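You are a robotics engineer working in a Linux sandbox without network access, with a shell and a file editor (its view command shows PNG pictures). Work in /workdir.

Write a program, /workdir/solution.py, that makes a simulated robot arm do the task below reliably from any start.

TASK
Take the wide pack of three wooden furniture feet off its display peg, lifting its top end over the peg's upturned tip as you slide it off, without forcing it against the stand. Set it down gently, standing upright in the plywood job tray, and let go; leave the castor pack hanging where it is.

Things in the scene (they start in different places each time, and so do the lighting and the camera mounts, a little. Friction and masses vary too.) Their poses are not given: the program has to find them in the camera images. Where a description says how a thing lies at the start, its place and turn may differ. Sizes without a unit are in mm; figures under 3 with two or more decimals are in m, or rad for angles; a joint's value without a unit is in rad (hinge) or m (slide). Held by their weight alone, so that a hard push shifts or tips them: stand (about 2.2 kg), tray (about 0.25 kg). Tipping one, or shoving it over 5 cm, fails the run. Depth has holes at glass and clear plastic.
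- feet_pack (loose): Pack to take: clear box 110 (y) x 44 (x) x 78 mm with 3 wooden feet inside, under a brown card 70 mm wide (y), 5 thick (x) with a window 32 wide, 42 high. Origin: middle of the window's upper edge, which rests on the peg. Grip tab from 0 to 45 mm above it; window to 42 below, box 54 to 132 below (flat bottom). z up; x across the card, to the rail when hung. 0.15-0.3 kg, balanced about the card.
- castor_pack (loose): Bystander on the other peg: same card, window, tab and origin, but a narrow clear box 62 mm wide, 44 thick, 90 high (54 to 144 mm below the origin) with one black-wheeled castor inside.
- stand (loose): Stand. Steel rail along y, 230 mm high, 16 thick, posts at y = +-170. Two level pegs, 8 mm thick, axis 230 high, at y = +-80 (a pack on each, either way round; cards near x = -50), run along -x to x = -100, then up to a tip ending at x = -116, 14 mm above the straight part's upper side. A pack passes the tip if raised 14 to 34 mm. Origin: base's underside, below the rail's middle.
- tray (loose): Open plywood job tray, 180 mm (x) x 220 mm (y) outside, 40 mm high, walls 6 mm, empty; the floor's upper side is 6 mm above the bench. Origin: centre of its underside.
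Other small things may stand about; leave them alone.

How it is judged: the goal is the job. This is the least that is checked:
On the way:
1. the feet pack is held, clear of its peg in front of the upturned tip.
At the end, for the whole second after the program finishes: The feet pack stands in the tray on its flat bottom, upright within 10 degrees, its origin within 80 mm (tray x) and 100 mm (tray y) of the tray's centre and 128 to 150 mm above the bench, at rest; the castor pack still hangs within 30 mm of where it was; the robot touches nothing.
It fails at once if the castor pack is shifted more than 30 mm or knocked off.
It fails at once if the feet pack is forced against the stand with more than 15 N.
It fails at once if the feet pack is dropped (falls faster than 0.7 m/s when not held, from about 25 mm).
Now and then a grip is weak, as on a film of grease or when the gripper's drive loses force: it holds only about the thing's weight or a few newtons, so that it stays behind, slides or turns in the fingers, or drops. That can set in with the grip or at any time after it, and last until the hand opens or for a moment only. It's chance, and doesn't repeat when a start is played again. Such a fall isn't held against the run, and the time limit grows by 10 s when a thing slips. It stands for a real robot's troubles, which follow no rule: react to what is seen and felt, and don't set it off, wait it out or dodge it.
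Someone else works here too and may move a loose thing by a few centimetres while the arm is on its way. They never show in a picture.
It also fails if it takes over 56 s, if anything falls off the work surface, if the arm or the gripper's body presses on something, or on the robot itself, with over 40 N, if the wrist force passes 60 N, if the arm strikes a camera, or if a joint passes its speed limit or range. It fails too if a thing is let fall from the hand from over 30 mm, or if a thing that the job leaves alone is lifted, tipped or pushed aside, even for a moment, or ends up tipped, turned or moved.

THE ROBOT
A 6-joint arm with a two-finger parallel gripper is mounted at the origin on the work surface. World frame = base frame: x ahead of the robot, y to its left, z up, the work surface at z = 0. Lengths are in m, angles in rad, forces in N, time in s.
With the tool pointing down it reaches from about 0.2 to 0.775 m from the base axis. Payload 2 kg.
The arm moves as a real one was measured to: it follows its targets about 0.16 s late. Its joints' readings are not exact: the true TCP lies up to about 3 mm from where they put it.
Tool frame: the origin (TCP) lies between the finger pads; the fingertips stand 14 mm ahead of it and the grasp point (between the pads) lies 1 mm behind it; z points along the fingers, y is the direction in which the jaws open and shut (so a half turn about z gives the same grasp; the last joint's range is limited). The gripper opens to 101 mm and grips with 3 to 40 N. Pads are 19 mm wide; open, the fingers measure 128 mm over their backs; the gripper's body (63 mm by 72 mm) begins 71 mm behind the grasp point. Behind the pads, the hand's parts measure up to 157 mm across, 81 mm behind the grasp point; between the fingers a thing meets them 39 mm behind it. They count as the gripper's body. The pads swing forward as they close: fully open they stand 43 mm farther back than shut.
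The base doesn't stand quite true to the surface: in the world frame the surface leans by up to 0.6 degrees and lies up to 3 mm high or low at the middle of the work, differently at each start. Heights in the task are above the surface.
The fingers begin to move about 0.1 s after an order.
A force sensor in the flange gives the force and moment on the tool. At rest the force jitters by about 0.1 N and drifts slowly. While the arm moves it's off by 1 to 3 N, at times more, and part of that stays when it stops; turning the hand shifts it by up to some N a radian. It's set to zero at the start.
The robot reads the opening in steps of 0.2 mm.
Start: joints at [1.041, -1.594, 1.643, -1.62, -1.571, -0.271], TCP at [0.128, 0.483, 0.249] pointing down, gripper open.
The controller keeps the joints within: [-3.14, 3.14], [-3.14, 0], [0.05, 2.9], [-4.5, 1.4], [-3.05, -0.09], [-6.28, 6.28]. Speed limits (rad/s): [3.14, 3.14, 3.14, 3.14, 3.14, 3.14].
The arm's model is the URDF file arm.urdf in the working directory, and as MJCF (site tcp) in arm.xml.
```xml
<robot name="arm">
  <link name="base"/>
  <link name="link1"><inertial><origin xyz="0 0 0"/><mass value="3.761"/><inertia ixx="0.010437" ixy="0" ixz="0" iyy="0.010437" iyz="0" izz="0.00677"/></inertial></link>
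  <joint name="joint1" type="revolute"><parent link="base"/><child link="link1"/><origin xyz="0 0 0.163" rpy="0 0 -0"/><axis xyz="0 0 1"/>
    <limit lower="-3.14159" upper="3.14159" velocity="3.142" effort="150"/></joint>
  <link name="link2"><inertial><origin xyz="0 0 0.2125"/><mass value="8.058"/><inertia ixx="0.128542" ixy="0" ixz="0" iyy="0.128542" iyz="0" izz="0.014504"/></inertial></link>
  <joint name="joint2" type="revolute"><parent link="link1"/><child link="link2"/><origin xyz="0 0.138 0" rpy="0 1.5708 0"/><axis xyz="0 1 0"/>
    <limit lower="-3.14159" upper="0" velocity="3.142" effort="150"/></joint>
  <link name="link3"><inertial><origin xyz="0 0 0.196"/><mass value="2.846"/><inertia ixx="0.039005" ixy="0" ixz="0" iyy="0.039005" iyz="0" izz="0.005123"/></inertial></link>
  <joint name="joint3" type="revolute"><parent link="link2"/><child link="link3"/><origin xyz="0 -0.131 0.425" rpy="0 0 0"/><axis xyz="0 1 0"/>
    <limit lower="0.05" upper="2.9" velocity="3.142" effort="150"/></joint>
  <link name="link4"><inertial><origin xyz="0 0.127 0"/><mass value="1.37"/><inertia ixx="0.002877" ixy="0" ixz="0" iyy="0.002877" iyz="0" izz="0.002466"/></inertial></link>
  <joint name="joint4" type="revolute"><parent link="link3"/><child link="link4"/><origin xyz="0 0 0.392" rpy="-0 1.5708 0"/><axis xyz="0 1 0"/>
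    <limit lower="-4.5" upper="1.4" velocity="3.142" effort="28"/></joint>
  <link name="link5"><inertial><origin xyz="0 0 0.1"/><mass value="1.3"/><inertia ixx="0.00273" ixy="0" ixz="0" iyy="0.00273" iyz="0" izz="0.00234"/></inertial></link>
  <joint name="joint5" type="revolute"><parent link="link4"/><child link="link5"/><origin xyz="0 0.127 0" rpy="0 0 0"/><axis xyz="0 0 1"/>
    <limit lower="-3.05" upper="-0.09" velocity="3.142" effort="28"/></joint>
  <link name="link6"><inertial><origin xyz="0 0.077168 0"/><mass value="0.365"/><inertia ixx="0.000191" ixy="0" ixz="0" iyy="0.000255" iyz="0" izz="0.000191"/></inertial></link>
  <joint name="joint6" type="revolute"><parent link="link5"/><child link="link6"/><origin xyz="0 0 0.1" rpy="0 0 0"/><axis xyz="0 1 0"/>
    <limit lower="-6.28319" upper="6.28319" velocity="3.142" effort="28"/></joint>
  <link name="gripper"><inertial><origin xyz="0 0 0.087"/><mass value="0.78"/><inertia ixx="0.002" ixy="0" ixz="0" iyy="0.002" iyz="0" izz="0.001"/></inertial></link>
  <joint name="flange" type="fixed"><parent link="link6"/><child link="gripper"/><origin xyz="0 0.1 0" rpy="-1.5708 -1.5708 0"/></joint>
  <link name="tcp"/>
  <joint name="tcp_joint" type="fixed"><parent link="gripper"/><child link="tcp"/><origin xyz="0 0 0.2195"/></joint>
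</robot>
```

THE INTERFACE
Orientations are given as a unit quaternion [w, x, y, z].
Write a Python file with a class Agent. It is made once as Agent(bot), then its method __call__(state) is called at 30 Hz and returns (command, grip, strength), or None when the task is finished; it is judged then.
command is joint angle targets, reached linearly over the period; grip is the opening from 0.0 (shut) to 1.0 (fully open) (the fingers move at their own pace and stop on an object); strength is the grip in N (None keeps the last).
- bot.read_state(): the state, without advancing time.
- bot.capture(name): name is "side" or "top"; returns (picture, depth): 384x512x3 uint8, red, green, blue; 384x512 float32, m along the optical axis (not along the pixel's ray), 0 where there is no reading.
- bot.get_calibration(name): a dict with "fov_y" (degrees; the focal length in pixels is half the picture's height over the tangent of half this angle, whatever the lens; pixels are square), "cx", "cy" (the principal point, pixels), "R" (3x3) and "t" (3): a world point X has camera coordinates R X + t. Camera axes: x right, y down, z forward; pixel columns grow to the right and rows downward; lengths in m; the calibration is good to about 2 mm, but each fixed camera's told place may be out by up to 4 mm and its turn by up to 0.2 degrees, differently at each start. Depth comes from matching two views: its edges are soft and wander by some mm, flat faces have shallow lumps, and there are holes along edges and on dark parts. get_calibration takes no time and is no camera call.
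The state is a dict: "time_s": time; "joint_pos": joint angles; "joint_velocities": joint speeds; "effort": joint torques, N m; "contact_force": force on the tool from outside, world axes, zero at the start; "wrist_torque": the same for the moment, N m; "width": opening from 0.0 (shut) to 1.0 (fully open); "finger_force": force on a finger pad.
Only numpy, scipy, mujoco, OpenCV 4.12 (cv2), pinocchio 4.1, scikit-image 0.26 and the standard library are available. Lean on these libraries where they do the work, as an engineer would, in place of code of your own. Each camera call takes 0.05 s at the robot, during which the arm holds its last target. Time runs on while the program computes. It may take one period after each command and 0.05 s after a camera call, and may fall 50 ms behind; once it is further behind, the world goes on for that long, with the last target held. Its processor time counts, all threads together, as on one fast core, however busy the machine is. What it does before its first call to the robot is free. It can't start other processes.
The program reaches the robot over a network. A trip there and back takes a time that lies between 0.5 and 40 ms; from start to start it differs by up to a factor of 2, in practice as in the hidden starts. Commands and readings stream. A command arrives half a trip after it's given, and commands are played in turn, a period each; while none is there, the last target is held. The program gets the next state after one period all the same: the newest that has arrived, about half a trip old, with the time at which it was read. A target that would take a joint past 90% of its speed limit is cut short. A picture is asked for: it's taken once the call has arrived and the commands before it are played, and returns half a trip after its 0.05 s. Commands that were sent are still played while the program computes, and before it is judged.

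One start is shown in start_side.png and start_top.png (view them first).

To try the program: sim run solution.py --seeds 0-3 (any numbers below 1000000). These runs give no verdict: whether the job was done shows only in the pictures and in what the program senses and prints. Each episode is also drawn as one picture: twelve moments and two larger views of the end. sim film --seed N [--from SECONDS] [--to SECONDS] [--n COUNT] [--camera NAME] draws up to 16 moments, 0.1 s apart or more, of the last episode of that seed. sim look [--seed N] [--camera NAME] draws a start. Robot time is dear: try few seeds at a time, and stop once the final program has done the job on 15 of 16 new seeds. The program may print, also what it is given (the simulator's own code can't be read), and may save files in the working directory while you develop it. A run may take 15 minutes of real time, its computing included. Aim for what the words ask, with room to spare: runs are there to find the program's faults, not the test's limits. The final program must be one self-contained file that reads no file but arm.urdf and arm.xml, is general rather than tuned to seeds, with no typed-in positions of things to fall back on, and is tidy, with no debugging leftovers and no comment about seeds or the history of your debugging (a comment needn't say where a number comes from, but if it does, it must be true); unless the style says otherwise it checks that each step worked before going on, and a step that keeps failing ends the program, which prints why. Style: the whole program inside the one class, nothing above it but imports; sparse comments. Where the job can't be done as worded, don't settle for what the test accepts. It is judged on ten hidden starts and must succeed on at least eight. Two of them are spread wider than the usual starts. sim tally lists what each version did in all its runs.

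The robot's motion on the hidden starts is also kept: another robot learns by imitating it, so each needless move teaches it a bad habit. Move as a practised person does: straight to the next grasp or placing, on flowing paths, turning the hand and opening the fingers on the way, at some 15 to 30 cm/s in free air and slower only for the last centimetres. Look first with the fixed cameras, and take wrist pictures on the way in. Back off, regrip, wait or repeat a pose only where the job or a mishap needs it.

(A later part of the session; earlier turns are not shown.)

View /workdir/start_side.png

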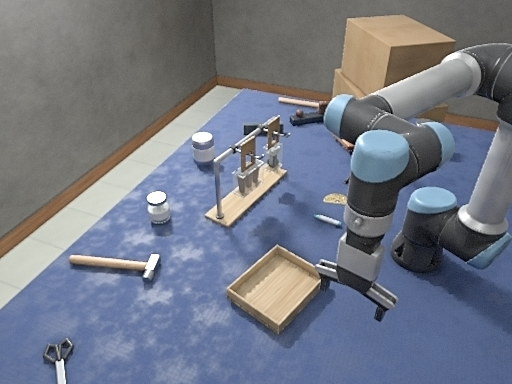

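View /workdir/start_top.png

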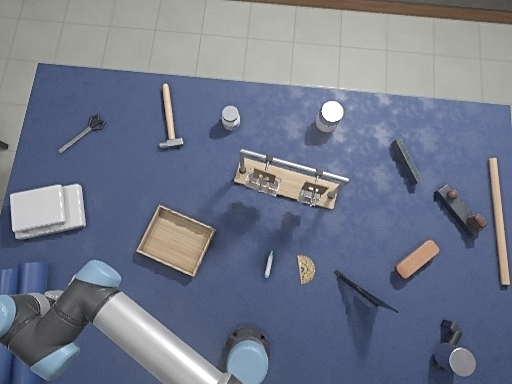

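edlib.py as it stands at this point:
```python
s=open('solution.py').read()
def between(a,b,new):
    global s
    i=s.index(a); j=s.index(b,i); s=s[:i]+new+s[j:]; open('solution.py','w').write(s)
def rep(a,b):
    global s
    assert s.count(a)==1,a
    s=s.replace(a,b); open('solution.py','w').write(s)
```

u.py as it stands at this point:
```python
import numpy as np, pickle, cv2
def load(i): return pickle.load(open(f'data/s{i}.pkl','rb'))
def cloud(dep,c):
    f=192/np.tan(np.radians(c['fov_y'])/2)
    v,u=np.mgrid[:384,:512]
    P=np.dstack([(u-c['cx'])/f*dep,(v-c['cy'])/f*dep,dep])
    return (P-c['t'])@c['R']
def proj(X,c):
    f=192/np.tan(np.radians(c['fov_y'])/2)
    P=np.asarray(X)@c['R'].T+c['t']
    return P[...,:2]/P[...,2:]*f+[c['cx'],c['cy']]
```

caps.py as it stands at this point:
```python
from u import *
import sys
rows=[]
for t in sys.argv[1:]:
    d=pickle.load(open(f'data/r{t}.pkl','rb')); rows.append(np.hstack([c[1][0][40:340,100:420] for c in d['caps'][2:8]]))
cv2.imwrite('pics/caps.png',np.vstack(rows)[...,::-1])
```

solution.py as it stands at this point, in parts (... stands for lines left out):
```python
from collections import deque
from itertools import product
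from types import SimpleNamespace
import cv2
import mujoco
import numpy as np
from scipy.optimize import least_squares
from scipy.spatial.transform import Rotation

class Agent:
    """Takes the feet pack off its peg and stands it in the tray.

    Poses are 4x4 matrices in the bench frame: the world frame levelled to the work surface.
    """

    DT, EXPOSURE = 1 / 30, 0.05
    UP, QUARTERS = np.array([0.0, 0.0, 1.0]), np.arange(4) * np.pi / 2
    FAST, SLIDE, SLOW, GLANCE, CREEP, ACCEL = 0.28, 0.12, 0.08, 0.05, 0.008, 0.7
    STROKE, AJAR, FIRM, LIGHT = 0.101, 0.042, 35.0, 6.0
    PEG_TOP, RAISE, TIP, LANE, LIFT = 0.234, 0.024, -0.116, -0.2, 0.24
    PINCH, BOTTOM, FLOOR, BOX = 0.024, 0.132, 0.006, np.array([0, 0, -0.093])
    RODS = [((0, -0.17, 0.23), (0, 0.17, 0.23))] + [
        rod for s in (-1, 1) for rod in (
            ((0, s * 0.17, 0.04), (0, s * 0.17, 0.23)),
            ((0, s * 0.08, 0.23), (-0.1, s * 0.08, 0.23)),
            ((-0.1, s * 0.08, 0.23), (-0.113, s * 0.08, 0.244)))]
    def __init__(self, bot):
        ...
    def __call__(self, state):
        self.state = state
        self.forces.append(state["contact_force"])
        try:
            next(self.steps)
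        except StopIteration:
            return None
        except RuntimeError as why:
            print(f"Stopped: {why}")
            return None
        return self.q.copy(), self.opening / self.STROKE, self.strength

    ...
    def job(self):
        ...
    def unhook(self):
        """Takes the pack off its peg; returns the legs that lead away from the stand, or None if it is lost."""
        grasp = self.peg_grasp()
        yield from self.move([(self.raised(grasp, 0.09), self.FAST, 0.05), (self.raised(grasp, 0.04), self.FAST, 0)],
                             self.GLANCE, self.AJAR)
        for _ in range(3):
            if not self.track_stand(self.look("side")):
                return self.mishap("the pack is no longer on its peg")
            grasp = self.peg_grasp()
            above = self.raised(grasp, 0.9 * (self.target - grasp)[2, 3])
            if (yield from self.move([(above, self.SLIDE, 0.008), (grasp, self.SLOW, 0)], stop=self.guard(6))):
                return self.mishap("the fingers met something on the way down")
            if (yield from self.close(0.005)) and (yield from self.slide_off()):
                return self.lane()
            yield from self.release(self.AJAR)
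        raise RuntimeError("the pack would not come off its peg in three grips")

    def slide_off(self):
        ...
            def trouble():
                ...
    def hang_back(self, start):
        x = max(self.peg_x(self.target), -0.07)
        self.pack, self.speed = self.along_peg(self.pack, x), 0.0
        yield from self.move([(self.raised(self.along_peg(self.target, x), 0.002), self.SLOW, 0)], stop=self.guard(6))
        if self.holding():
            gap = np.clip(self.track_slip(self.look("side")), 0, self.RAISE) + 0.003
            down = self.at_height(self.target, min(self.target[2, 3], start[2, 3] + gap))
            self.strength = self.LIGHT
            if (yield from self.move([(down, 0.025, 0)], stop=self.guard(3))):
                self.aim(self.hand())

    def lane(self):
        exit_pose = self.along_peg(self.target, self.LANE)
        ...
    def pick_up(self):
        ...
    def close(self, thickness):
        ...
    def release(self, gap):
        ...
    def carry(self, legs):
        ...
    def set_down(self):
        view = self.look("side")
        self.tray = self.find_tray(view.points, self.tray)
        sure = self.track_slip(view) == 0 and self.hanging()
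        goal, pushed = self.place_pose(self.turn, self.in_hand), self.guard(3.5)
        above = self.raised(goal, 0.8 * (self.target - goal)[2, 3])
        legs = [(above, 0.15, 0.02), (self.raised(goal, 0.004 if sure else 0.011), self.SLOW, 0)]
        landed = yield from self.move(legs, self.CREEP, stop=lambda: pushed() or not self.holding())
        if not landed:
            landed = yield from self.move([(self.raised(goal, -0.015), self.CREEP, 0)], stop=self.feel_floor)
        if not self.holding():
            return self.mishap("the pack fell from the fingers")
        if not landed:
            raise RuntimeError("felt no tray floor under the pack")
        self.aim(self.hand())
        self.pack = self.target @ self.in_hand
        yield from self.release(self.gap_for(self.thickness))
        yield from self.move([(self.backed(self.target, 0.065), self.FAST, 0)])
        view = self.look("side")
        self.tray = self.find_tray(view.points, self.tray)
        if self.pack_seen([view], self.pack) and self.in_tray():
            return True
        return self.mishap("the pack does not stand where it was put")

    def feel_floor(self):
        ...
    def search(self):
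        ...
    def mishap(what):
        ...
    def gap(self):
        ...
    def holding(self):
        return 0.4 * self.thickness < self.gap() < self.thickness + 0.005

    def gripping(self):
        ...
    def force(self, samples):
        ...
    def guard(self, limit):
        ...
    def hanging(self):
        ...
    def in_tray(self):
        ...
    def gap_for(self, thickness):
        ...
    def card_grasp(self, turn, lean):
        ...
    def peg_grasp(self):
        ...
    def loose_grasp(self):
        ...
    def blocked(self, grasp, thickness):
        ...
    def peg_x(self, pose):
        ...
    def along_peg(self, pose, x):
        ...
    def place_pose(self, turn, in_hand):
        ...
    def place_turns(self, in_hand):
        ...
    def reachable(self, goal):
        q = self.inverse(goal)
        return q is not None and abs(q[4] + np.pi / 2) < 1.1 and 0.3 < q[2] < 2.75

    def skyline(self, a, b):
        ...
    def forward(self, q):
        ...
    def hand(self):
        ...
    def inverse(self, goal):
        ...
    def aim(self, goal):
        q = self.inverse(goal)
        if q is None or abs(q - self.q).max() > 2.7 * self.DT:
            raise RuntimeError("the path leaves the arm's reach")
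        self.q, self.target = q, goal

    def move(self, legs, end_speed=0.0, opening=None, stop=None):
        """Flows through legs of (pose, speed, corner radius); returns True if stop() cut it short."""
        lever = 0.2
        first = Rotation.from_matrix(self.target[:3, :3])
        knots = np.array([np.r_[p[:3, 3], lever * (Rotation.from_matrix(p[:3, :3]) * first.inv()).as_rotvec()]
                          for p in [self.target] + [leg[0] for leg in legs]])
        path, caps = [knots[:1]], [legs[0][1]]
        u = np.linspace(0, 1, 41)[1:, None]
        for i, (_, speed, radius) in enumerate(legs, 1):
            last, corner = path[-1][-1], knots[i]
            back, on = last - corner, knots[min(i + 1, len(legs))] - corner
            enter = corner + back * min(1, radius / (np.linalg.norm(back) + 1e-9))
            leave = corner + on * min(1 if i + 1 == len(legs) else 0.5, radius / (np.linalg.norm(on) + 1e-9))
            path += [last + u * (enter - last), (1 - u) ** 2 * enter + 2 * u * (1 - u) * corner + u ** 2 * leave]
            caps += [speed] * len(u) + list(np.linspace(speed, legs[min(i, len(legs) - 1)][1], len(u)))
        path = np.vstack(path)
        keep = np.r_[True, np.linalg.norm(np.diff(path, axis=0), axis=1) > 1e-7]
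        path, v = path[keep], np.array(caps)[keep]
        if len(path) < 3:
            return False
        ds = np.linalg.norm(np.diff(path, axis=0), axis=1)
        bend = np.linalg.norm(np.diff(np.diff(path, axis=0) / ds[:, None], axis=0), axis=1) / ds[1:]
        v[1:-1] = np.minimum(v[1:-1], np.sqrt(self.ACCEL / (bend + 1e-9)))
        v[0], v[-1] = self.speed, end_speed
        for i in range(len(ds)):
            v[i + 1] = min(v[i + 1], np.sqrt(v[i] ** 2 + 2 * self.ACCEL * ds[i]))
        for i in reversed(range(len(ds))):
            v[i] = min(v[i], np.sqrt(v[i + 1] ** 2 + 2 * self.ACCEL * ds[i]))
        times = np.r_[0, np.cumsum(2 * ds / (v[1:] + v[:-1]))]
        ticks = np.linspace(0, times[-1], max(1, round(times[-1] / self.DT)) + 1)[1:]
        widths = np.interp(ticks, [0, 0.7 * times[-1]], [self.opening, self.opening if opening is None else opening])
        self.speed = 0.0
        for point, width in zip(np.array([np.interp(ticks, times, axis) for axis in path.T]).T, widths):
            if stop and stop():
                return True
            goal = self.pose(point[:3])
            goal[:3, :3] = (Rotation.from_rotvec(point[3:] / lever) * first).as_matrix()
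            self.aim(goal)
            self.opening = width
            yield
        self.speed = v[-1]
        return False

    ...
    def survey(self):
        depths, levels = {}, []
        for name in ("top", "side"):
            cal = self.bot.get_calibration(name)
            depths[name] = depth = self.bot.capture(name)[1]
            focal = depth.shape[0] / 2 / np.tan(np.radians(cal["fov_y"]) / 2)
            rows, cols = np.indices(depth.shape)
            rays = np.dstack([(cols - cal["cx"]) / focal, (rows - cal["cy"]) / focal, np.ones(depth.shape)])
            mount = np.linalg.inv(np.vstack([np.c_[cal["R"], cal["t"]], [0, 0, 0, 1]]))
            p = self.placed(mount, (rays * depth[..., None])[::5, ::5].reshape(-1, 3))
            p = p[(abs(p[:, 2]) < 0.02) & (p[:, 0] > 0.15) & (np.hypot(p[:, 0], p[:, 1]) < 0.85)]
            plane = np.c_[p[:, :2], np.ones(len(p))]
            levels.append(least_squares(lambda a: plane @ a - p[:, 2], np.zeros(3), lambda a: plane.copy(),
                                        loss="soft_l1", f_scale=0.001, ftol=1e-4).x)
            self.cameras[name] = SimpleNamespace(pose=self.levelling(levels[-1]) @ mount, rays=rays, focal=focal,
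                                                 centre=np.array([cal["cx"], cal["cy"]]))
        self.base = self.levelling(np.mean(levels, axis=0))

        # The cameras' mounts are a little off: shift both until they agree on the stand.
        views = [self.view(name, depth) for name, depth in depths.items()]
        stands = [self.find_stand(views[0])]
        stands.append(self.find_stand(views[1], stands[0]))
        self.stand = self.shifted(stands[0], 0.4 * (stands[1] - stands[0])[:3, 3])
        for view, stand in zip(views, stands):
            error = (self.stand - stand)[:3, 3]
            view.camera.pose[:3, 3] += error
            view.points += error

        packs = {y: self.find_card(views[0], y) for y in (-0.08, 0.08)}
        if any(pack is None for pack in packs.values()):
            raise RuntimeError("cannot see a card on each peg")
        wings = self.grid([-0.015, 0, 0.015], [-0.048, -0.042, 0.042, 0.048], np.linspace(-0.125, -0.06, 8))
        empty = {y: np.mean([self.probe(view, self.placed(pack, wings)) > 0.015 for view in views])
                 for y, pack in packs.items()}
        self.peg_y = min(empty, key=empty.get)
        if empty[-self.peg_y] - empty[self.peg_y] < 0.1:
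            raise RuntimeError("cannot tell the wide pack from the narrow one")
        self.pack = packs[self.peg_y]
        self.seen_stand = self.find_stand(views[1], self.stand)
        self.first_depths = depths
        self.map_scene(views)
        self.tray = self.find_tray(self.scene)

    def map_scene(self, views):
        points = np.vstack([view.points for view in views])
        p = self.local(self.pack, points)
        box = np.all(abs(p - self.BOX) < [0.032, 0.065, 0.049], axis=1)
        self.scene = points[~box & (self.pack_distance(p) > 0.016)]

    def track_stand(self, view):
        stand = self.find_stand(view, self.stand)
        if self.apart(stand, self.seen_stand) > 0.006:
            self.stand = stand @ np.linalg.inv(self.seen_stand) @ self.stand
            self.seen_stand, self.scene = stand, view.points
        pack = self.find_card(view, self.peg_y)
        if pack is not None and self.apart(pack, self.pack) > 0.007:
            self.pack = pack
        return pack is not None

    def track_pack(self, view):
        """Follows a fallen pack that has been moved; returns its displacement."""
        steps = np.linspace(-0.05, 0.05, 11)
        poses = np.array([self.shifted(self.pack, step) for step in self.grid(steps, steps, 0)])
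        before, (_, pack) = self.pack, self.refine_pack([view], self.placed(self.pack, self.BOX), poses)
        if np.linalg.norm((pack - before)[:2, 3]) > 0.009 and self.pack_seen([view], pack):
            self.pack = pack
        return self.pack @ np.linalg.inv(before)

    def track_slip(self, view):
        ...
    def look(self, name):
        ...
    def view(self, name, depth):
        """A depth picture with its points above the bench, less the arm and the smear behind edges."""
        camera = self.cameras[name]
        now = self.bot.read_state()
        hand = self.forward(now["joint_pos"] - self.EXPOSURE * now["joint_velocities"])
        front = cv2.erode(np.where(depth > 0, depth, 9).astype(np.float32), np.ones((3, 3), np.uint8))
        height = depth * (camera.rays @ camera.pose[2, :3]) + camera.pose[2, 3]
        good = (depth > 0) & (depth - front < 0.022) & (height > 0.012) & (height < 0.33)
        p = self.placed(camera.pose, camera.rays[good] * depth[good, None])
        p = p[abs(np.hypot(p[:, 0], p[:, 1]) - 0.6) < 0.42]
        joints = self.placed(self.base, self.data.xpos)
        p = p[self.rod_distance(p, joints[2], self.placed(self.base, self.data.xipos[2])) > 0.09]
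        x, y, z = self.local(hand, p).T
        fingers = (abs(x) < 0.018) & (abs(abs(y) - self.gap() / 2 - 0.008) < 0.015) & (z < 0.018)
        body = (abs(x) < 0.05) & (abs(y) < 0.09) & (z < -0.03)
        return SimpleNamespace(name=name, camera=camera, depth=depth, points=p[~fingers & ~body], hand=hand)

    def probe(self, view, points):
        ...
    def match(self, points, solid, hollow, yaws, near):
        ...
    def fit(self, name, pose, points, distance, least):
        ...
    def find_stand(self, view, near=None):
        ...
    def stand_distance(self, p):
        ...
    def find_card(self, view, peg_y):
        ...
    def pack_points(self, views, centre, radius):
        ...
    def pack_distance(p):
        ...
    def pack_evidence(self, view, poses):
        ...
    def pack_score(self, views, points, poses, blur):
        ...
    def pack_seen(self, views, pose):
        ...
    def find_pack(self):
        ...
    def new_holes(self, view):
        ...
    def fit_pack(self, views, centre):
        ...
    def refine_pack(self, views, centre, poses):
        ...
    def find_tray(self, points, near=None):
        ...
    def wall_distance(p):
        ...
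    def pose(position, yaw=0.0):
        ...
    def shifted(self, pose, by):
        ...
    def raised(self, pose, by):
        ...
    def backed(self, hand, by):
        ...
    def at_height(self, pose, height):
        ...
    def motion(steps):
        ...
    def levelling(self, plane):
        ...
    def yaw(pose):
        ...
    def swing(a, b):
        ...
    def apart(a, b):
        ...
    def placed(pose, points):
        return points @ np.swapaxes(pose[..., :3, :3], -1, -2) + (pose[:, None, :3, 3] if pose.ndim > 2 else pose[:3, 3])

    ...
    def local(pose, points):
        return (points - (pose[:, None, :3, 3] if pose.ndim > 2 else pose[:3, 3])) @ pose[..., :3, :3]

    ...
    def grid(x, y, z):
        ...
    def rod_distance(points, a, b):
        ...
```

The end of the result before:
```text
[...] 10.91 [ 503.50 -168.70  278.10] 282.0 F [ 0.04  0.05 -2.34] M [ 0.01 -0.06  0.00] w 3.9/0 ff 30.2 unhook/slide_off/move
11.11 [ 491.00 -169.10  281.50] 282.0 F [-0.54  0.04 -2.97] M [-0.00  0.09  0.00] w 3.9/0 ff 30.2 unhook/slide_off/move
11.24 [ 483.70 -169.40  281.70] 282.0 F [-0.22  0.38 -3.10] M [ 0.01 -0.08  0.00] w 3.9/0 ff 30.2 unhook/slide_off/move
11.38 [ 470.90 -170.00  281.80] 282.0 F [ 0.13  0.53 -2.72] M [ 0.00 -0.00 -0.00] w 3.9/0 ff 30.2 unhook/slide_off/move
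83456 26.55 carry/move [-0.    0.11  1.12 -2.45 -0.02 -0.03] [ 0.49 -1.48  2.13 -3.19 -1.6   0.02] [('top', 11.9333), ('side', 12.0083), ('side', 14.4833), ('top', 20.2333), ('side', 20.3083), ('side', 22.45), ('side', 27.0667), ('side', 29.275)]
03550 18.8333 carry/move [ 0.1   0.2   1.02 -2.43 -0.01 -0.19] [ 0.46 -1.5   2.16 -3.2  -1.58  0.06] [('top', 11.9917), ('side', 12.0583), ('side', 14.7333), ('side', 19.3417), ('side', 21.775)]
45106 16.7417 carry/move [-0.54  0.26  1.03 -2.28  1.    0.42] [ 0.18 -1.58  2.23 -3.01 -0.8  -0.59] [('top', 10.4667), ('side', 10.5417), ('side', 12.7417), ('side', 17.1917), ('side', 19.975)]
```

```bash
cd /workdir; python - <<'E'
from edlib import *
rep('''        if q is None or abs(q - self.q).max() > 2.7 * self.DT:
            raise RuntimeError("the path leaves the arm's reach")
        self.q, self.target = q, goal
''','''        if q is None or abs(q - self.q).max() > 0.5:
            raise RuntimeError("the path leaves the arm's reach")
        periods = 1 + int(abs(q - self.q).max() / (self.JOINT_SPEED * self.DT))
        self.target = goal
        for step in np.linspace(self.q, q, periods + 1)[1:]:
            self.q = step
            yield
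''')
rep('''            self.aim(goal)
            self.opening = width
            yield
''','''            self.opening = width
            yield from self.aim(goal)
''')
rep('''                self.aim(self.hand())
''','''                yield from self.aim(self.hand())
''')
rep('''        self.aim(self.hand())
        self.pack = self.target @ self.in_hand
        yield from self.release(self.gap_for(self.thickness))
''','''        self.opening, self.pack = self.gap_for(self.thickness), self.hand() @ self.in_hand
        yield from self.aim(self.hand())
        yield from self.release(self.opening)
''')
rep("DT, EXPOSURE = 1 / 30, 0.05","DT, EXPOSURE, JOINT_SPEED = 1 / 30, 0.05, 2.2")
rep("lever = 0.2","lever = 0.28")
rep("0.4 * self.thickness <","0.2 * self.thickness <")
rep('''        yield from self.move([(self.raised(grasp, 0.09), self.FAST, 0.05), (self.raised(grasp, 0.04), self.FAST, 0)],
                             self.GLANCE, self.AJAR)
''','''        over = self.raised(grasp, 0.09 if self.reachable(self.raised(grasp, 0.09)) else 0.06)
        legs = [(over, self.FAST, 0.05), (self.raised(grasp, 0.04), self.FAST, 0)]
        yield from self.move(legs, self.GLANCE, self.AJAR)
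''')
rep('''        return q is not None and abs(q[4] + np.pi / 2) < 1.1 and 0.3 < q[2] < 2.75
''','''        if q is None or abs(q[4] + np.pi / 2) > 1.1 or not 0.3 < q[2] < 2.75:
            return False
        wrist = self.placed(self.base, self.data.xpos[4:6])
        return np.sum(self.rod_distance(self.scene, *wrist) < 0.08) < 4
''')
rep('''        self.seen_stand = self.find_stand(views[1], self.stand)
''','''        self.seen_stand, self.seen_card = self.find_stand(views[1], self.stand), self.find_card(views[1], self.peg_y)
''')
between('    def track_stand','    def track_pack','''    def track_stand(self, view):
        """Follows the stand and the hanging pack if they have been moved; returns whether the pack is there."""
        stand = self.find_stand(view, self.stand)
        if self.apart(stand, self.seen_stand) > 0.006:
            shift = stand @ np.linalg.inv(self.seen_stand)
            self.stand, self.pack, self.seen_stand = shift @ self.stand, shift @ self.pack, stand
            self.map_scene([view])
        card = self.find_card(view, self.peg_y)
        if card is None:
            return self.pack_evidence(view, self.pack)[1] < 0.15
        if all(self.apart(card, old) > 0.007 for old in (self.pack, self.seen_card) if old is not None):
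            self.pack = self.seen_card = card
        return True

''')
rep('''        joints = self.placed(self.base, self.data.xpos)
        p = p[self.rod_distance(p, joints[2], self.placed(self.base, self.data.xipos[2])) > 0.09]
''','''        upper_arm = self.placed(self.base, np.array([self.data.xpos[2], self.data.xipos[2]]))
        p = p[self.rod_distance(p, *upper_arm) > 0.09]
''')
rep("        return points @ np.swapaxes(pose[..., :3, :3], -1, -2) + (pose[:, None, :3, 3] if pose.ndim > 2 else pose[:3, 3])",
"        origin = pose[:, None, :3, 3] if pose.ndim > 2 else pose[:3, 3]\n        return points @ np.swapaxes(pose[..., :3, :3], -1, -2) + origin")
rep("        return (points - (pose[:, None, :3, 3] if pose.ndim > 2 else pose[:3, 3])) @ pose[..., :3, :3]",
"        origin = pose[:, None, :3, 3] if pose.ndim > 2 else pose[:3, 3]\n        return (points - origin) @ pose[..., :3, :3]")
rep('''        except StopIteration:
            return None''','''        except StopIteration:
            print("Done: the feet pack stands in the tray.")
            return None''')
E
cat > off4.py <<'E'
from u import *
from solution import Agent
np.set_printoptions(precision=4,suppress=True)
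rng=np.random.default_rng(1)
for t in '16545 29123 83456 42149 03550 74966 45106 45998 06614 90557'.split():
    d=pickle.load(open(f'data/r{t}.pkl','rb')); caps=d['caps']; errs=[]
    for _ in range(6):
        class B:
            k=0
            read_state=lambda:caps[B.k][2]; get_calibration=lambda n:d['cal'][n]; capture=lambda n:caps[n=='side'][1]
        a=Agent(B); a.state=caps[0][2]; a.survey(); true=a.pack
        S=a.stand@a.pose([*rng.uniform(-.035,.035,2),0],rng.uniform(-.15,.15))@np.linalg.inv(a.stand)
        a.stand,a.pack,a.seen_stand,a.seen_card=[S@x for x in (a.stand,a.pack,a.seen_stand,a.seen_card)]
        B.k=2; a.state=caps[2][2]; ok=a.track_stand(a.view('side',caps[2][1][1])); errs.append(a.apart(a.pack,true) if ok else 9)
    print(t,np.array(errs))
E
OMP_NUM_THREADS=1 python off4.py; awk 'length>120' solution.py; cat solution.py
```

```text
16545 [0.002  0.0035 0.0033 0.0008 0.0024 0.0006]
29123 [0.0009 0.0011 0.0017 0.0008 0.0007 0.0008]
83456 [0.002  0.0017 0.0015 0.0011 0.0019 0.0011]
42149 [0.0017 0.0012 0.0013 0.0011 0.0011 0.0013]
03550 [0.0031 0.0018 0.0019 0.0048 0.0032 0.0032]
74966 [0.0022 0.0013 0.0015 0.0023 0.0023 0.0013]
45106 [0.0013 0.0009 0.001  0.001  0.0004 0.0005]
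45998 [0.0018 0.0022 0.0018 0.0009 0.0013 0.004 ]
06614 [0.0014 0.0009 0.0007 0.0013 0.0009 0.0009]
90557 [0.0008 0.0009 0.0009 0.0008 0.0009 0.0011]
from collections import deque
from itertools import product
from types import SimpleNamespace

import cv2
import mujoco
import numpy as np
from scipy.optimize import least_squares
from scipy.spatial.transform import Rotation


class Agent:
    """Takes the feet pack off its peg and stands it in the tray.

    Poses are 4x4 matrices in the bench frame: the world frame levelled to the work surface.
    """

    DT, EXPOSURE, JOINT_SPEED = 1 / 30, 0.05, 2.2
    UP, QUARTERS = np.array([0.0, 0.0, 1.0]), np.arange(4) * np.pi / 2
    FAST, SLIDE, SLOW, GLANCE, CREEP, ACCEL = 0.28, 0.12, 0.08, 0.05, 0.008, 0.7
    STROKE, AJAR, FIRM, LIGHT = 0.101, 0.042, 35.0, 6.0
    PEG_TOP, RAISE, TIP, LANE, LIFT = 0.234, 0.024, -0.116, -0.2, 0.24
    PINCH, BOTTOM, FLOOR, BOX = 0.024, 0.132, 0.006, np.array([0, 0, -0.093])
    RODS = [((0, -0.17, 0.23), (0, 0.17, 0.23))] + [
        rod for s in (-1, 1) for rod in (
            ((0, s * 0.17, 0.04), (0, s * 0.17, 0.23)),
            ((0, s * 0.08, 0.23), (-0.1, s * 0.08, 0.23)),
            ((-0.1, s * 0.08, 0.23), (-0.113, s * 0.08, 0.244)))]

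    def __init__(self, bot):
        cv2.setNumThreads(1)
        self.bot = bot
        self.model = mujoco.MjModel.from_xml_path("arm.xml")
        self.data = mujoco.MjData(self.model)
        self.base = np.eye(4)
        self.cameras = {}
        self.opening, self.strength = self.STROKE, self.FIRM
        self.speed = 0.0
        self.forces = deque(maxlen=12)
        self.steps = self.job()

    def __call__(self, state):
        self.state = state
        self.forces.append(state["contact_force"])
        try:
            next(self.steps)
        except StopIteration:
            print("Done: the feet pack stands in the tray.")
            return None
        except RuntimeError as why:
            print(f"Stopped: {why}")
            return None
        return self.q.copy(), self.opening / self.STROKE, self.strength

    # The job

    def job(self):
        self.q = np.array(self.state["joint_pos"], float)
        self.survey()
        self.home = self.target = self.forward(self.q)
        for _ in range(4):
            way_out = yield from (self.unhook() if self.hanging() else self.pick_up())
            if way_out and (yield from self.carry(way_out)) and (yield from self.set_down()):
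                return
            yield from self.search()
            if self.in_tray():
                return
        raise RuntimeError("the pack is still not standing in the tray after four tries")

    def unhook(self):
        """Takes the pack off its peg; returns the legs that lead away from the stand, or None if it is lost."""
        grasp = self.peg_grasp()
        over = self.raised(grasp, 0.09 if self.reachable(self.raised(grasp, 0.09)) else 0.06)
        legs = [(over, self.FAST, 0.05), (self.raised(grasp, 0.04), self.FAST, 0)]
        yield from self.move(legs, self.GLANCE, self.AJAR)
        for _ in range(3):
            if not self.track_stand(self.look("side")):
                return self.mishap("the pack is no longer on its peg")
            grasp = self.peg_grasp()
            above = self.raised(grasp, 0.9 * (self.target - grasp)[2, 3])
            if (yield from self.move([(above, self.SLIDE, 0.008), (grasp, self.SLOW, 0)], stop=self.guard(6))):
                return self.mishap("the fingers met something on the way down")
            if (yield from self.close(0.005)) and (yield from self.slide_off()):
                return self.lane()
            yield from self.release(self.AJAR)
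        raise RuntimeError("the pack would not come off its peg in three grips")

    def slide_off(self):
        start, pushed = self.target, self.guard(8)
        lifted = self.raised(start, self.RAISE)
        x = self.peg_x(start)
        legs = [(lifted, self.SLOW, 0.01), (self.along_peg(lifted, max(x - 0.022, min(x, -0.09))), self.SLOW, 0)]
        stopped = yield from self.move(legs, self.GLANCE, stop=lambda: pushed() or not self.gripping())
        for _ in range(3):
            if stopped or self.track_slip(self.look("side")) > 0.007:
                break
            pushed, load = self.guard(4), self.force(6)[2]

            def trouble():
                slipping = not self.gripping() or self.force(3)[2] - load > 1.3
                return pushed() or (slipping and self.peg_x(self.target) > self.TIP)

            if not (yield from self.move([(self.along_peg(lifted, self.TIP - 0.025), self.SLIDE, 0)], self.SLIDE,
                                         stop=trouble)):
                return True
            stopped = pushed() or not self.gripping()
        self.mishap("the pack slipped or caught on the peg")
        yield from self.hang_back(start)
        return False

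    def hang_back(self, start):
        x = max(self.peg_x(self.target), -0.07)
        self.pack, self.speed = self.along_peg(self.pack, x), 0.0
        yield from self.move([(self.raised(self.along_peg(self.target, x), 0.002), self.SLOW, 0)], stop=self.guard(6))
        if self.holding():
            gap = np.clip(self.track_slip(self.look("side")), 0, self.RAISE) + 0.003
            down = self.at_height(self.target, min(self.target[2, 3], start[2, 3] + gap))
            self.strength = self.LIGHT
            if (yield from self.move([(down, 0.025, 0)], stop=self.guard(3))):
                yield from self.aim(self.hand())

    def lane(self):
        exit_pose = self.along_peg(self.target, self.LANE)
        legs = [(exit_pose, 0.18, 0.06)]
        line = self.local(self.stand, np.linspace(exit_pose[:3, 3], self.tray[:3, 3], 40))
        line[:, 2] = self.PEG_TOP
        if self.stand_distance(line).min() < 0.075:
            aside = np.copysign(0.19, line[-1, 1]) - line[0, 1]
            legs.append((self.shifted(exit_pose, aside * self.stand[:3, 1]), self.FAST, 0.12))
        return legs

    def pick_up(self):
        """Picks a fallen pack up however it lies; returns the leg that lifts it, or None."""
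        grasp, thickness = self.loose_grasp()
        near = self.backed(grasp, 0.06)
        height = max(near[2, 3] + 0.03, self.skyline(self.target, near) + 0.07)
        legs = [(self.at_height(near, height), self.FAST, 0.06), (near, 0.2, 0)]
        if self.target[2, 3] < height:
            legs.insert(0, (self.at_height(self.target, height), self.FAST, 0.04))
        yield from self.move(legs, self.GLANCE, self.gap_for(thickness))
        grasp = self.track_pack(self.look("side")) @ grasp
        legs = [(self.backed(grasp, 0.05), self.SLOW, 0.008), (grasp, self.GLANCE, 0)]
        if (yield from self.move(legs, stop=self.guard(6))):
            return self.mishap("the fingers met something on the way in")
        if not (yield from self.close(thickness)):
            return None
        return [(self.raised(grasp, 0.03), self.SLOW, 0.01), (self.at_height(grasp, self.LIFT), 0.2, 0.04)]

    def close(self, thickness):
        """Meets the card slowly and lightly, so that it can settle between the pads, then squeezes."""
        self.opening, self.strength, self.thickness = thickness + 0.021, self.LIGHT, thickness
        firm = 0
        for _ in range(45):
            yield
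            self.opening = max(0.0, self.opening - 0.002)
            if self.holding() and self.state["finger_force"] > 2:
                self.opening, self.strength = 0.0, min(self.FIRM, self.strength + 10)
            firm = firm + 1 if self.strength == self.FIRM and self.gripping() else 0
            if firm == 2:
                self.in_hand = np.linalg.inv(self.target) @ self.pack
                return True
        return self.mishap("no firm grip on the card")

    def release(self, gap):
        self.opening = gap
        for _ in range(45):
            yield
            if self.gap() > gap - 0.018:
                return
        raise RuntimeError("the fingers do not open")

    def carry(self, legs):
        last, turns = legs[-1][0], self.place_turns(self.in_hand)
        if not turns:
            raise RuntimeError("the tray is out of reach")
        self.turn = min(turns, key=lambda turn: self.swing(self.place_pose(turn, self.in_hand), last))
        goal = self.place_pose(self.turn, self.in_hand)
        height = self.skyline(last, goal) + goal[2, 3] + 0.03
        if height > last[2, 3]:
            legs = legs + [(self.at_height(last, height), self.FAST, 0.04)]
        over = self.at_height(goal, max(height, goal[2, 3] + 0.1))
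        legs = legs + [(over, self.FAST, 0.07), (self.raised(goal, 0.04), self.FAST, 0)]
        if (yield from self.move(legs, self.GLANCE, stop=lambda: not self.holding())):
            return self.mishap("the pack fell from the fingers")
        return True

    def set_down(self):
        view = self.look("side")
        self.tray = self.find_tray(view.points, self.tray)
        sure = self.track_slip(view) == 0 and self.hanging()
        goal, pushed = self.place_pose(self.turn, self.in_hand), self.guard(3.5)
        above = self.raised(goal, 0.8 * (self.target - goal)[2, 3])
        legs = [(above, 0.15, 0.02), (self.raised(goal, 0.004 if sure else 0.011), self.SLOW, 0)]
        landed = yield from self.move(legs, self.CREEP, stop=lambda: pushed() or not self.holding())
        if not landed:
            landed = yield from self.move([(self.raised(goal, -0.015), self.CREEP, 0)], stop=self.feel_floor)
        if not self.holding():
            return self.mishap("the pack fell from the fingers")
        if not landed:
            raise RuntimeError("felt no tray floor under the pack")
        self.opening, self.pack = self.gap_for(self.thickness), self.hand() @ self.in_hand
        yield from self.aim(self.hand())
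        yield from self.release(self.opening)
        yield from self.move([(self.backed(self.target, 0.065), self.FAST, 0)])
        view = self.look("side")
        self.tray = self.find_tray(view.points, self.tray)
        if self.pack_seen([view], self.pack) and self.in_tray():
            return True
        return self.mishap("the pack does not stand where it was put")

    def feel_floor(self):
        self.strength = max(self.LIGHT, 0.8 * self.strength)
        return self.force(1)[2] - self.force(12)[2] > 1.6 or not self.holding()

    def search(self):
        yield from self.release(max(self.opening, self.AJAR))
        back = self.backed(self.target, 0.05)
        height = max(back[2, 3], 0.25, self.skyline(back, self.home) + 0.07)
        aside = self.at_height(self.home, height)
        way = (aside - back)[:3, 3]
        partway = self.shifted(aside, -way * max(0, 1 - 0.35 / (np.linalg.norm(way) + 1e-9)) * [1, 1, 0])
        up = self.shifted(aside, -way * [1, 1, 0])
        for legs in ([(back, 0.15, 0.02), (up, self.FAST, 0.05), (partway, self.FAST, 0)], [(aside, self.FAST, 0)]):
            yield from self.move(legs)
            if self.find_pack():
                return
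        raise RuntimeError("cannot find the pack")

    @staticmethod
    def mishap(what):
        print(f"Mishap: {what}")

    # Senses and checks

    def gap(self):
        return self.state["width"] * self.STROKE

    def holding(self):
        return 0.2 * self.thickness < self.gap() < self.thickness + 0.005

    def gripping(self):
        return self.holding() and self.state["finger_force"] > 0.4 * self.strength

    def force(self, samples):
        return np.median(list(self.forces)[-samples:], axis=0)

    def guard(self, limit):
        rest = self.force(6)
        return lambda: np.linalg.norm(self.force(1) - rest) > limit

    def hanging(self):
        return self.pack[2, 3] > self.PEG_TOP - 0.02

    def in_tray(self):
        x, y, z = self.local(self.tray, self.pack[:3, 3])
        return (abs(x) < 0.07 and abs(y) < 0.09 and abs(z - self.FLOOR - self.BOTTOM) < 0.01
                and self.pack[2, 2] > np.cos(0.15))

    # Where to put the hand

    def gap_for(self, thickness):
        return min(self.STROKE, max(self.AJAR, thickness + 0.026))

    def card_grasp(self, turn, lean):
        """Jaws across the card (turn 0, pi) or on its edges (+-pi/2), the hand leaning about the jaws' axis."""
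        down = np.array([[0, 1, 0, 0], [1, 0, 0, 0], [0, 0, -1, 0], [0, 0, 0, 1.0]])
        return self.pack @ self.pose([0, 0, self.PINCH], turn) @ down @ self.motion([0, 0, 0, 0, lean, 0])

    def peg_grasp(self):
        grasp = min((self.card_grasp(turn, 0) for turn in (0, np.pi)), key=lambda g: self.swing(g, self.target))
        roomy = -0.072 < self.peg_x(grasp) < -0.035
        return grasp if roomy else self.raised(grasp, 0.01)

    def loose_grasp(self):
        options = []
        for quarter, lean in product(range(4), np.radians([0, -25, 25, -45, 45, -60, 60, -75, 75])):
            # Pads stand farther back when open on the card's edges; a leaning pinch keeps its corner off the palm.
            thickness, reach = (0.07, 0.015) if quarter % 2 else (0.005, -0.012 * abs(np.sin(lean)))
            grasp = self.card_grasp(self.QUARTERS[quarter], lean) @ self.pose([0, 0, reach])
            tilt = np.arccos(np.clip(-grasp[2, 2], -1, 1))
            if tilt > 1.0 or abs(grasp[2, 1]) > 0.6 or self.blocked(grasp, thickness):
                continue
            in_hand, hover = np.linalg.inv(grasp) @ self.pack, self.at_height(self.backed(grasp, 0.06), self.LIFT)
            if self.reachable(grasp) and self.reachable(hover) and self.place_turns(in_hand):
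                cost = tilt ** 2 + lean ** 2 + 0.6 * (quarter % 2) + 0.1 * self.swing(grasp, self.target)
                options.append((cost, grasp, thickness))
        if not options:
            raise RuntimeError("the fallen pack lies where the hand cannot take it safely")
        return min(options, key=lambda option: option[0])[1:]

    def blocked(self, grasp, thickness):
        x, y, z = self.local(grasp, self.scene).T
        tip = 0.003 if thickness > 0.01 else 0.016
        fingers = (abs(x) < 0.014) & (abs(y) < self.gap_for(thickness) / 2 + 0.017) & (z < tip)
        links = (abs(x) < 0.022) & (abs(y) < 0.083) & (z < -0.05)
        body = (np.hypot(x, y) < 0.05) & (z < -0.068)
        wrist = np.linalg.norm([x, y, z + 0.3], axis=0) < 0.15
        return np.sum(fingers | links | body | wrist) > 3

    def peg_x(self, pose):
        return self.local(self.stand, pose[:3, 3])[0]

    def along_peg(self, pose, x):
        return self.shifted(pose, (x - self.peg_x(pose)) * self.stand[:3, 0])

    def place_pose(self, turn, in_hand):
        return self.tray @ self.pose([0, 0, self.FLOOR + self.BOTTOM], turn) @ np.linalg.inv(in_hand)
< truncated lines 318-455 >
...rd(views[1], self.peg_y)
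        self.first_depths = depths
        self.map_scene(views)
        self.tray = self.find_tray(self.scene)

    def map_scene(self, views):
        points = np.vstack([view.points for view in views])
        p = self.local(self.pack, points)
        box = np.all(abs(p - self.BOX) < [0.032, 0.065, 0.049], axis=1)
        self.scene = points[~box & (self.pack_distance(p) > 0.016)]

    def track_stand(self, view):
        """Follows the stand and the hanging pack if they have been moved; returns whether the pack is there."""
        stand = self.find_stand(view, self.stand)
        if self.apart(stand, self.seen_stand) > 0.006:
            shift = stand @ np.linalg.inv(self.seen_stand)
            self.stand, self.pack, self.seen_stand = shift @ self.stand, shift @ self.pack, stand
            self.map_scene([view])
        card = self.find_card(view, self.peg_y)
        if card is None:
            return self.pack_evidence(view, self.pack)[1] < 0.15
        if all(self.apart(card, old) > 0.007 for old in (self.pack, self.seen_card) if old is not None):
            self.pack = self.seen_card = card
        return True

    def track_pack(self, view):
        """Follows a fallen pack that has been moved; returns its displacement."""
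        steps = np.linspace(-0.05, 0.05, 11)
        poses = np.array([self.shifted(self.pack, step) for step in self.grid(steps, steps, 0)])
        before, (_, pack) = self.pack, self.refine_pack([view], self.placed(self.pack, self.BOX), poses)
        if np.linalg.norm((pack - before)[:2, 3]) > 0.009 and self.pack_seen([view], pack):
            self.pack = pack
        return self.pack @ np.linalg.inv(before)

    def track_slip(self, view):
        """Updates how the pack sits in the fingers; returns how far it has sunk."""
        sags, rolls, _ = self.grid(np.arange(-0.008, 0.04, 0.002), np.arange(-6, 7) * 0.06, 0).T
        poses = view.hand @ self.motion(np.outer(rolls, [0, 0, 0, 0, 1, 0])) @ self.in_hand
        poses[:, 2, 3] -= sags
        points = self.pack_points([view], self.placed(view.hand @ self.in_hand, -0.04 * self.UP), 0.09)
        best = np.argmax(self.pack_score([view], points, poses, 0.004) - 0.3 * abs(rolls))
        if abs(sags[best]) < 0.005 and abs(rolls[best]) < 0.1:
            return 0.0
        self.in_hand = np.linalg.inv(view.hand) @ poses[best]
        return sags[best]

    def look(self, name):
        return self.view(name, self.bot.capture(name)[1])

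    def view(self, name, depth):
        """A depth picture with its points above the bench, less the arm and the smear behind edges."""
        camera = self.cameras[name]
        now = self.bot.read_state()
        hand = self.forward(now["joint_pos"] - self.EXPOSURE * now["joint_velocities"])
        front = cv2.erode(np.where(depth > 0, depth, 9).astype(np.float32), np.ones((3, 3), np.uint8))
        height = depth * (camera.rays @ camera.pose[2, :3]) + camera.pose[2, 3]
        good = (depth > 0) & (depth - front < 0.022) & (height > 0.012) & (height < 0.33)
        p = self.placed(camera.pose, camera.rays[good] * depth[good, None])
        p = p[abs(np.hypot(p[:, 0], p[:, 1]) - 0.6) < 0.42]
        upper_arm = self.placed(self.base, np.array([self.data.xpos[2], self.data.xipos[2]]))
        p = p[self.rod_distance(p, *upper_arm) > 0.09]
        x, y, z = self.local(hand, p).T
        fingers = (abs(x) < 0.018) & (abs(abs(y) - self.gap() / 2 - 0.008) < 0.015) & (z < 0.018)
        body = (abs(x) < 0.05) & (abs(y) < 0.09) & (z < -0.03)
        return SimpleNamespace(name=name, camera=camera, depth=depth, points=p[~fingers & ~body], hand=hand)

    def probe(self, view, points):
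        """How far behind each point the camera sees a surface; NaN where depth has a hole."""
        p = self.local(view.camera.pose, points)
        pixel = np.rint(p[..., :2] / p[..., 2:] * view.camera.focal + view.camera.centre).astype(int)
        rows, cols = view.depth.shape
        seen = view.depth[pixel[..., 1].clip(0, rows - 1), pixel[..., 0].clip(0, cols - 1)]
        return np.where(seen > 0, seen - p[..., 2], np.nan)

    def match(self, points, solid, hollow, yaws, near):
        """Plan-view pose that puts the most points under `solid` and the fewest under `hollow`."""
        cell, half = 0.008, 24
        centre, size = (np.zeros(2), 250) if near is None else (near[:2, 3], 76)
        corner = centre - cell * size / 2
        edges = [c + cell * (np.arange(size + 1) - 0.5) for c in corner]
        plan = (np.histogram2d(points[:, 0], points[:, 1], edges)[0] > 0).astype(np.float32)
        plan = cv2.GaussianBlur(plan, (3, 3), 0)
        found = []
        for yaw in yaws if near is None else self.yaw(near) + np.linspace(-0.4, 0.4, 11):
            kernel = np.zeros((2 * half + 1,) * 2, np.float32)
            for shape, weight in ((solid, 1), (hollow, -1)):
                cells = np.rint(self.placed(self.pose([0, 0, 0], yaw), shape)[:, :2] / cell).astype(int) + half
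                np.add.at(kernel, tuple(cells.T), weight / len(shape))
            _, score, _, (j, i) = cv2.minMaxLoc(cv2.matchTemplate(plan, kernel, cv2.TM_CCORR))
            found.append((score, *(corner + cell * (np.array([i, j]) + half)), yaw))
        _, x, y, yaw = max(found)
        return self.pose([x, y, 0], yaw)

    def fit(self, name, pose, points, distance, least):
        """Refines a pose in x, y and yaw so that at least `least` points lie on the thing's surface."""
        p = self.local(pose, points)
        p = p[np.hypot(p[:, 0], p[:, 1]) < 0.21]
        p = p[abs(distance(p)) < 0.014]
        p = p[::1 + len(p) // 700]
        if len(p) >= least:
            best = least_squares(lambda a: distance(self.local(self.pose([a[0], a[1], 0], 10 * a[2]), p)),
                                 np.zeros(3), loss="soft_l1", f_scale=0.001, ftol=1e-3, max_nfev=15)
            if np.sum(abs(best.fun) < 0.004) >= least:
                return pose @ self.pose([*best.x[:2], 0], 10 * best.x[2])
        raise RuntimeError(f"cannot see the {name}")

    def find_stand(self, view, near=None):
        p = view.points[view.points[:, 2] > 0.06]
        along, out = np.linspace(-0.17, 0.17, 40), np.linspace(0.02, 0.11, 10)
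        solid = np.vstack([self.grid(0, along, 0), self.grid(-out, [-0.08, 0.08], 0),
                           self.grid(-0.05, along[abs(abs(along) - 0.08) < 0.035], 0)])
        hollow = np.vstack([self.grid(0.04, along, 0), self.grid(-out[2:], [-0.15, 0, 0.15], 0)])
        rough = self.match(p[abs(p[:, 2] - 0.235) < 0.02], solid, hollow, np.arange(0, 2 * np.pi, 0.08), near)
        x, y, _ = self.local(rough, p).T
        p = p[(abs(x + 0.05) > 0.03) | (abs(y) > 0.14)]

        # Seen surfaces lie a little nearer the camera than the rods' axes.
        rays = p - view.camera.pose[:3, 3]
        p = p + 0.003 * rays / np.linalg.norm(rays, axis=1)[:, None]
        return self.fit("stand", rough, p, self.stand_distance, 30)

    def stand_distance(self, p):
        return np.min([self.rod_distance(p, a, b) for a, b in self.RODS], axis=0)

    def find_card(self, view, peg_y):
        peg = self.stand @ self.pose([0, peg_y, self.PEG_TOP])
        x, y, z = self.local(peg, view.points).T
        card = ((x > -0.115) & (x < -0.012) & (abs(y) < 0.045) & (abs(z) < 0.046)
                & ((z > 0.016) | ((abs(y) > 0.012) & (x < -0.018))))
        if np.sum(card & (z > 0.016)) < 10:
            return None
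        return peg @ self.pose([np.percentile(x[card], 40) + 0.002, 0, 0])

    def pack_points(self, views, centre, radius):
        p = np.vstack([view.points for view in views])
        p = p[np.linalg.norm(p - centre, axis=1) < radius]
        s, t = self.local(self.stand, p), self.local(self.tray, p)
        castor = (abs(s[:, 1] + self.peg_y) < 0.05) & (s[:, 0] > -0.12) & (s[:, 2] > 0.16)
        tray = (abs(self.wall_distance(t)) < 0.009) & (t[:, 2] < 0.046)
        p = p[(self.stand_distance(s) > 0.011) & ~castor & ~tray]
        return p[::1 + len(p) // 400]

    @staticmethod
    def pack_distance(p):
        """Distance to the parts of the pack that give depth: the card and the box's upper rim."""
        x, y, z = abs(p[..., 0]), abs(p[..., 1]), p[..., 2]
        outside = np.maximum(y - 0.035, abs(z + 0.0045) - 0.0495)
        window = np.minimum(0.016 - y, 0.021 - abs(z + 0.021))
        card = (x - 0.002).clip(0) ** 2 + np.maximum(outside, window).clip(0) ** 2
        rim = np.maximum(x - 0.021, y - 0.054) ** 2 + (z + 0.055) ** 2
        return np.sqrt(np.minimum(card, rim))

    def pack_evidence(self, view, poses):
        """Shares of the box that fall on depth holes, and of the box and the card that are seen to be empty space."""
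        box = self.probe(view, self.placed(poses, self.grid(
            [-0.019, 0.019], np.linspace(-0.051, 0.051, 7), np.linspace(-0.128, -0.06, 6))))
        card = self.probe(view, self.placed(poses, self.grid(0, [-0.028, -0.022, 0.022, 0.028],
                                                             np.linspace(-0.045, 0.04, 8))))
        return np.isnan(box).mean(-1), (box > 0.004).mean(-1), (card > 0.015).mean(-1)

    def pack_score(self, views, points, poses, blur):
        distance = self.pack_distance(self.local(poses, points))
        score = 2 * np.exp(-0.5 * (distance / blur) ** 2).sum(-1) / max(len(points), 50)
        for view in views:
            holes, no_box, no_card = self.pack_evidence(view, poses)
            score += (0.5 * holes - no_box - 0.3 * no_card) / len(views)
        return score

    def pack_seen(self, views, pose):
        holes, no_box, _ = self.pack_evidence(views[0], pose)
        outline = self.placed(pose, self.grid(0, [-0.035, 0.035], np.linspace(-self.BOTTOM, 0, 6)))
        hidden = np.mean(self.probe(views[0], outline) < -0.2)
        support = np.sum(self.pack_distance(self.local(pose, self.pack_points(views, pose[:3, 3], 0.09))) < 0.006)
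        return holes > 0.35 and no_box < 0.3 and hidden < 0.2 and support > 30

    def find_pack(self):
        """Looks for the pack on its peg, then wherever its clear box has made a new hole in the depth."""
        views = [self.look("top"), self.look("side")]
        self.tray = self.find_tray(np.vstack([view.points for view in views]), self.tray)
        self.stand = self.seen_stand = self.find_stand(views[0], self.stand)
        pack = self.find_card(views[0], self.peg_y)
        if pack is None:
            fits = [self.fit_pack(views, centre) for centre in self.new_holes(views[0])]
            fits = [fit for fit in fits if self.pack_seen(views, fit[1])]
            if not fits:
                return False
            pack = max(fits, key=lambda fit: fit[0])[1]
        self.pack = pack
        self.map_scene(views)
        return True

    def new_holes(self, view):
        holes = cv2.medianBlur(((view.depth == 0) & (self.first_depths[view.name] > 0)).astype(np.uint8), 9)
        _, _, stats, centres = cv2.connectedComponentsWithStats(holes)
        order = 1 + np.argsort(-stats[1:, cv2.CC_STAT_AREA])
        cols, rows = centres[order[stats[order, cv2.CC_STAT_AREA] > 80]].astype(int).T
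        eye, rays = view.camera.pose[:3, 3], view.camera.rays[rows, cols] @ view.camera.pose[:3, :3].T
        spots = eye + rays * (0.035 - eye[2]) / rays[:, 2:]
        return spots[abs(np.hypot(spots[:, 0], spots[:, 1]) - 0.55) < 0.35][:3]

    def fit_pack(self, views, centre):
        spins = np.array([self.pose([*centre[:2], 0], yaw) for yaw in np.arange(0, 2 * np.pi, 0.13)])
        rests = self.motion([[0, 0, 0.041, 0, 0, 0], [0, 0, 0.024, 0, np.pi / 2, 0], [0, 0, 0.057, np.pi / 2, 0, 0]])
        return max((self.refine_pack(views, centre, spins @ rest @ self.pose(-self.BOX)) for rest in rests),
                   key=lambda fit: fit[0])

    def refine_pack(self, views, centre, poses):
        rng = np.random.default_rng(0)
        points = self.pack_points(views, centre, 0.15)
        for spread in np.geomspace(0.012, 0.001, 12):
            scores = self.pack_score(views, points, poses, max(spread, 0.003))
            best = poses[np.argmax(scores)]
            steps = np.vstack([np.zeros(6), rng.normal(size=(150, 6)) * spread * [0.7, 0.7, 0.7, 12, 12, 12]])
            poses = best @ self.pose(self.BOX) @ self.motion(steps) @ self.pose(-self.BOX)
        return scores.max(), best

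    def find_tray(self, points, near=None):
        rim = points[abs(points[:, 2] - 0.038) < 0.01]
        u = np.linspace(-1, 1, 25)
        solid = np.vstack([self.grid(0.087 * u, [-0.107, 0.107], 0), self.grid([-0.087, 0.087], 0.107 * u, 0)])
        rough = self.match(rim, solid, self.grid(0.065 * u, 0.085 * u, 0), np.arange(0, np.pi, 0.08), near)
        return self.fit("tray", rough, rim, self.wall_distance, 100)

    @staticmethod
    def wall_distance(p):
        return np.maximum(abs(p[:, 0]) - 0.087, abs(p[:, 1]) - 0.107)

    # Geometry

    @staticmethod
    def pose(position, yaw=0.0):
        c, s = np.cos(yaw), np.sin(yaw)
        return np.array([[c, -s, 0, position[0]], [s, c, 0, position[1]], [0, 0, 1, position[2]], [0, 0, 0, 1]])

    def shifted(self, pose, by):
        return self.pose(by) @ pose

    def raised(self, pose, by):
        return self.shifted(pose, by * self.UP)

    def backed(self, hand, by):
        return self.shifted(hand, -by * hand[:3, 2])

    def at_height(self, pose, height):
        return self.raised(pose, height - pose[2, 3])

    @staticmethod
    def motion(steps):
        """Pose(s) from (x, y, z, rotation vector)."""
        steps = np.array(steps, float)
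        poses = np.tile(np.eye(4), steps.shape[:-1] + (1, 1))
        poses[..., :3, :3], poses[..., :3, 3] = Rotation.from_rotvec(steps[..., 3:]).as_matrix(), steps[..., :3]
        return poses

    def levelling(self, plane):
        return self.motion([0, 0, -plane[2], -plane[1], plane[0], 0])

    @staticmethod
    def yaw(pose):
        return np.arctan2(pose[1, 0], pose[0, 0])

    @staticmethod
    def swing(a, b):
        return Rotation.from_matrix(a[:3, :3] @ b[:3, :3].T).magnitude()

    @staticmethod
    def apart(a, b):
        return np.linalg.norm((a - b)[:3] * [0.07, 0.07, 0.07, 1])

    @staticmethod
    def placed(pose, points):
        origin = pose[:, None, :3, 3] if pose.ndim > 2 else pose[:3, 3]
        return points @ np.swapaxes(pose[..., :3, :3], -1, -2) + origin

    @staticmethod
    def local(pose, points):
        origin = pose[:, None, :3, 3] if pose.ndim > 2 else pose[:3, 3]
        return (points - origin) @ pose[..., :3, :3]

    @staticmethod
    def grid(x, y, z):
        return np.stack(np.meshgrid(x, y, z), axis=-1).reshape(-1, 3).astype(float)

    @staticmethod
    def rod_distance(points, a, b):
        axis, offset = np.subtract(b, a), points - a
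        share = np.clip(offset @ axis / (axis @ axis + 1e-12), 0, 1)
        return np.linalg.norm(offset - share[:, None] * axis, axis=1)
```

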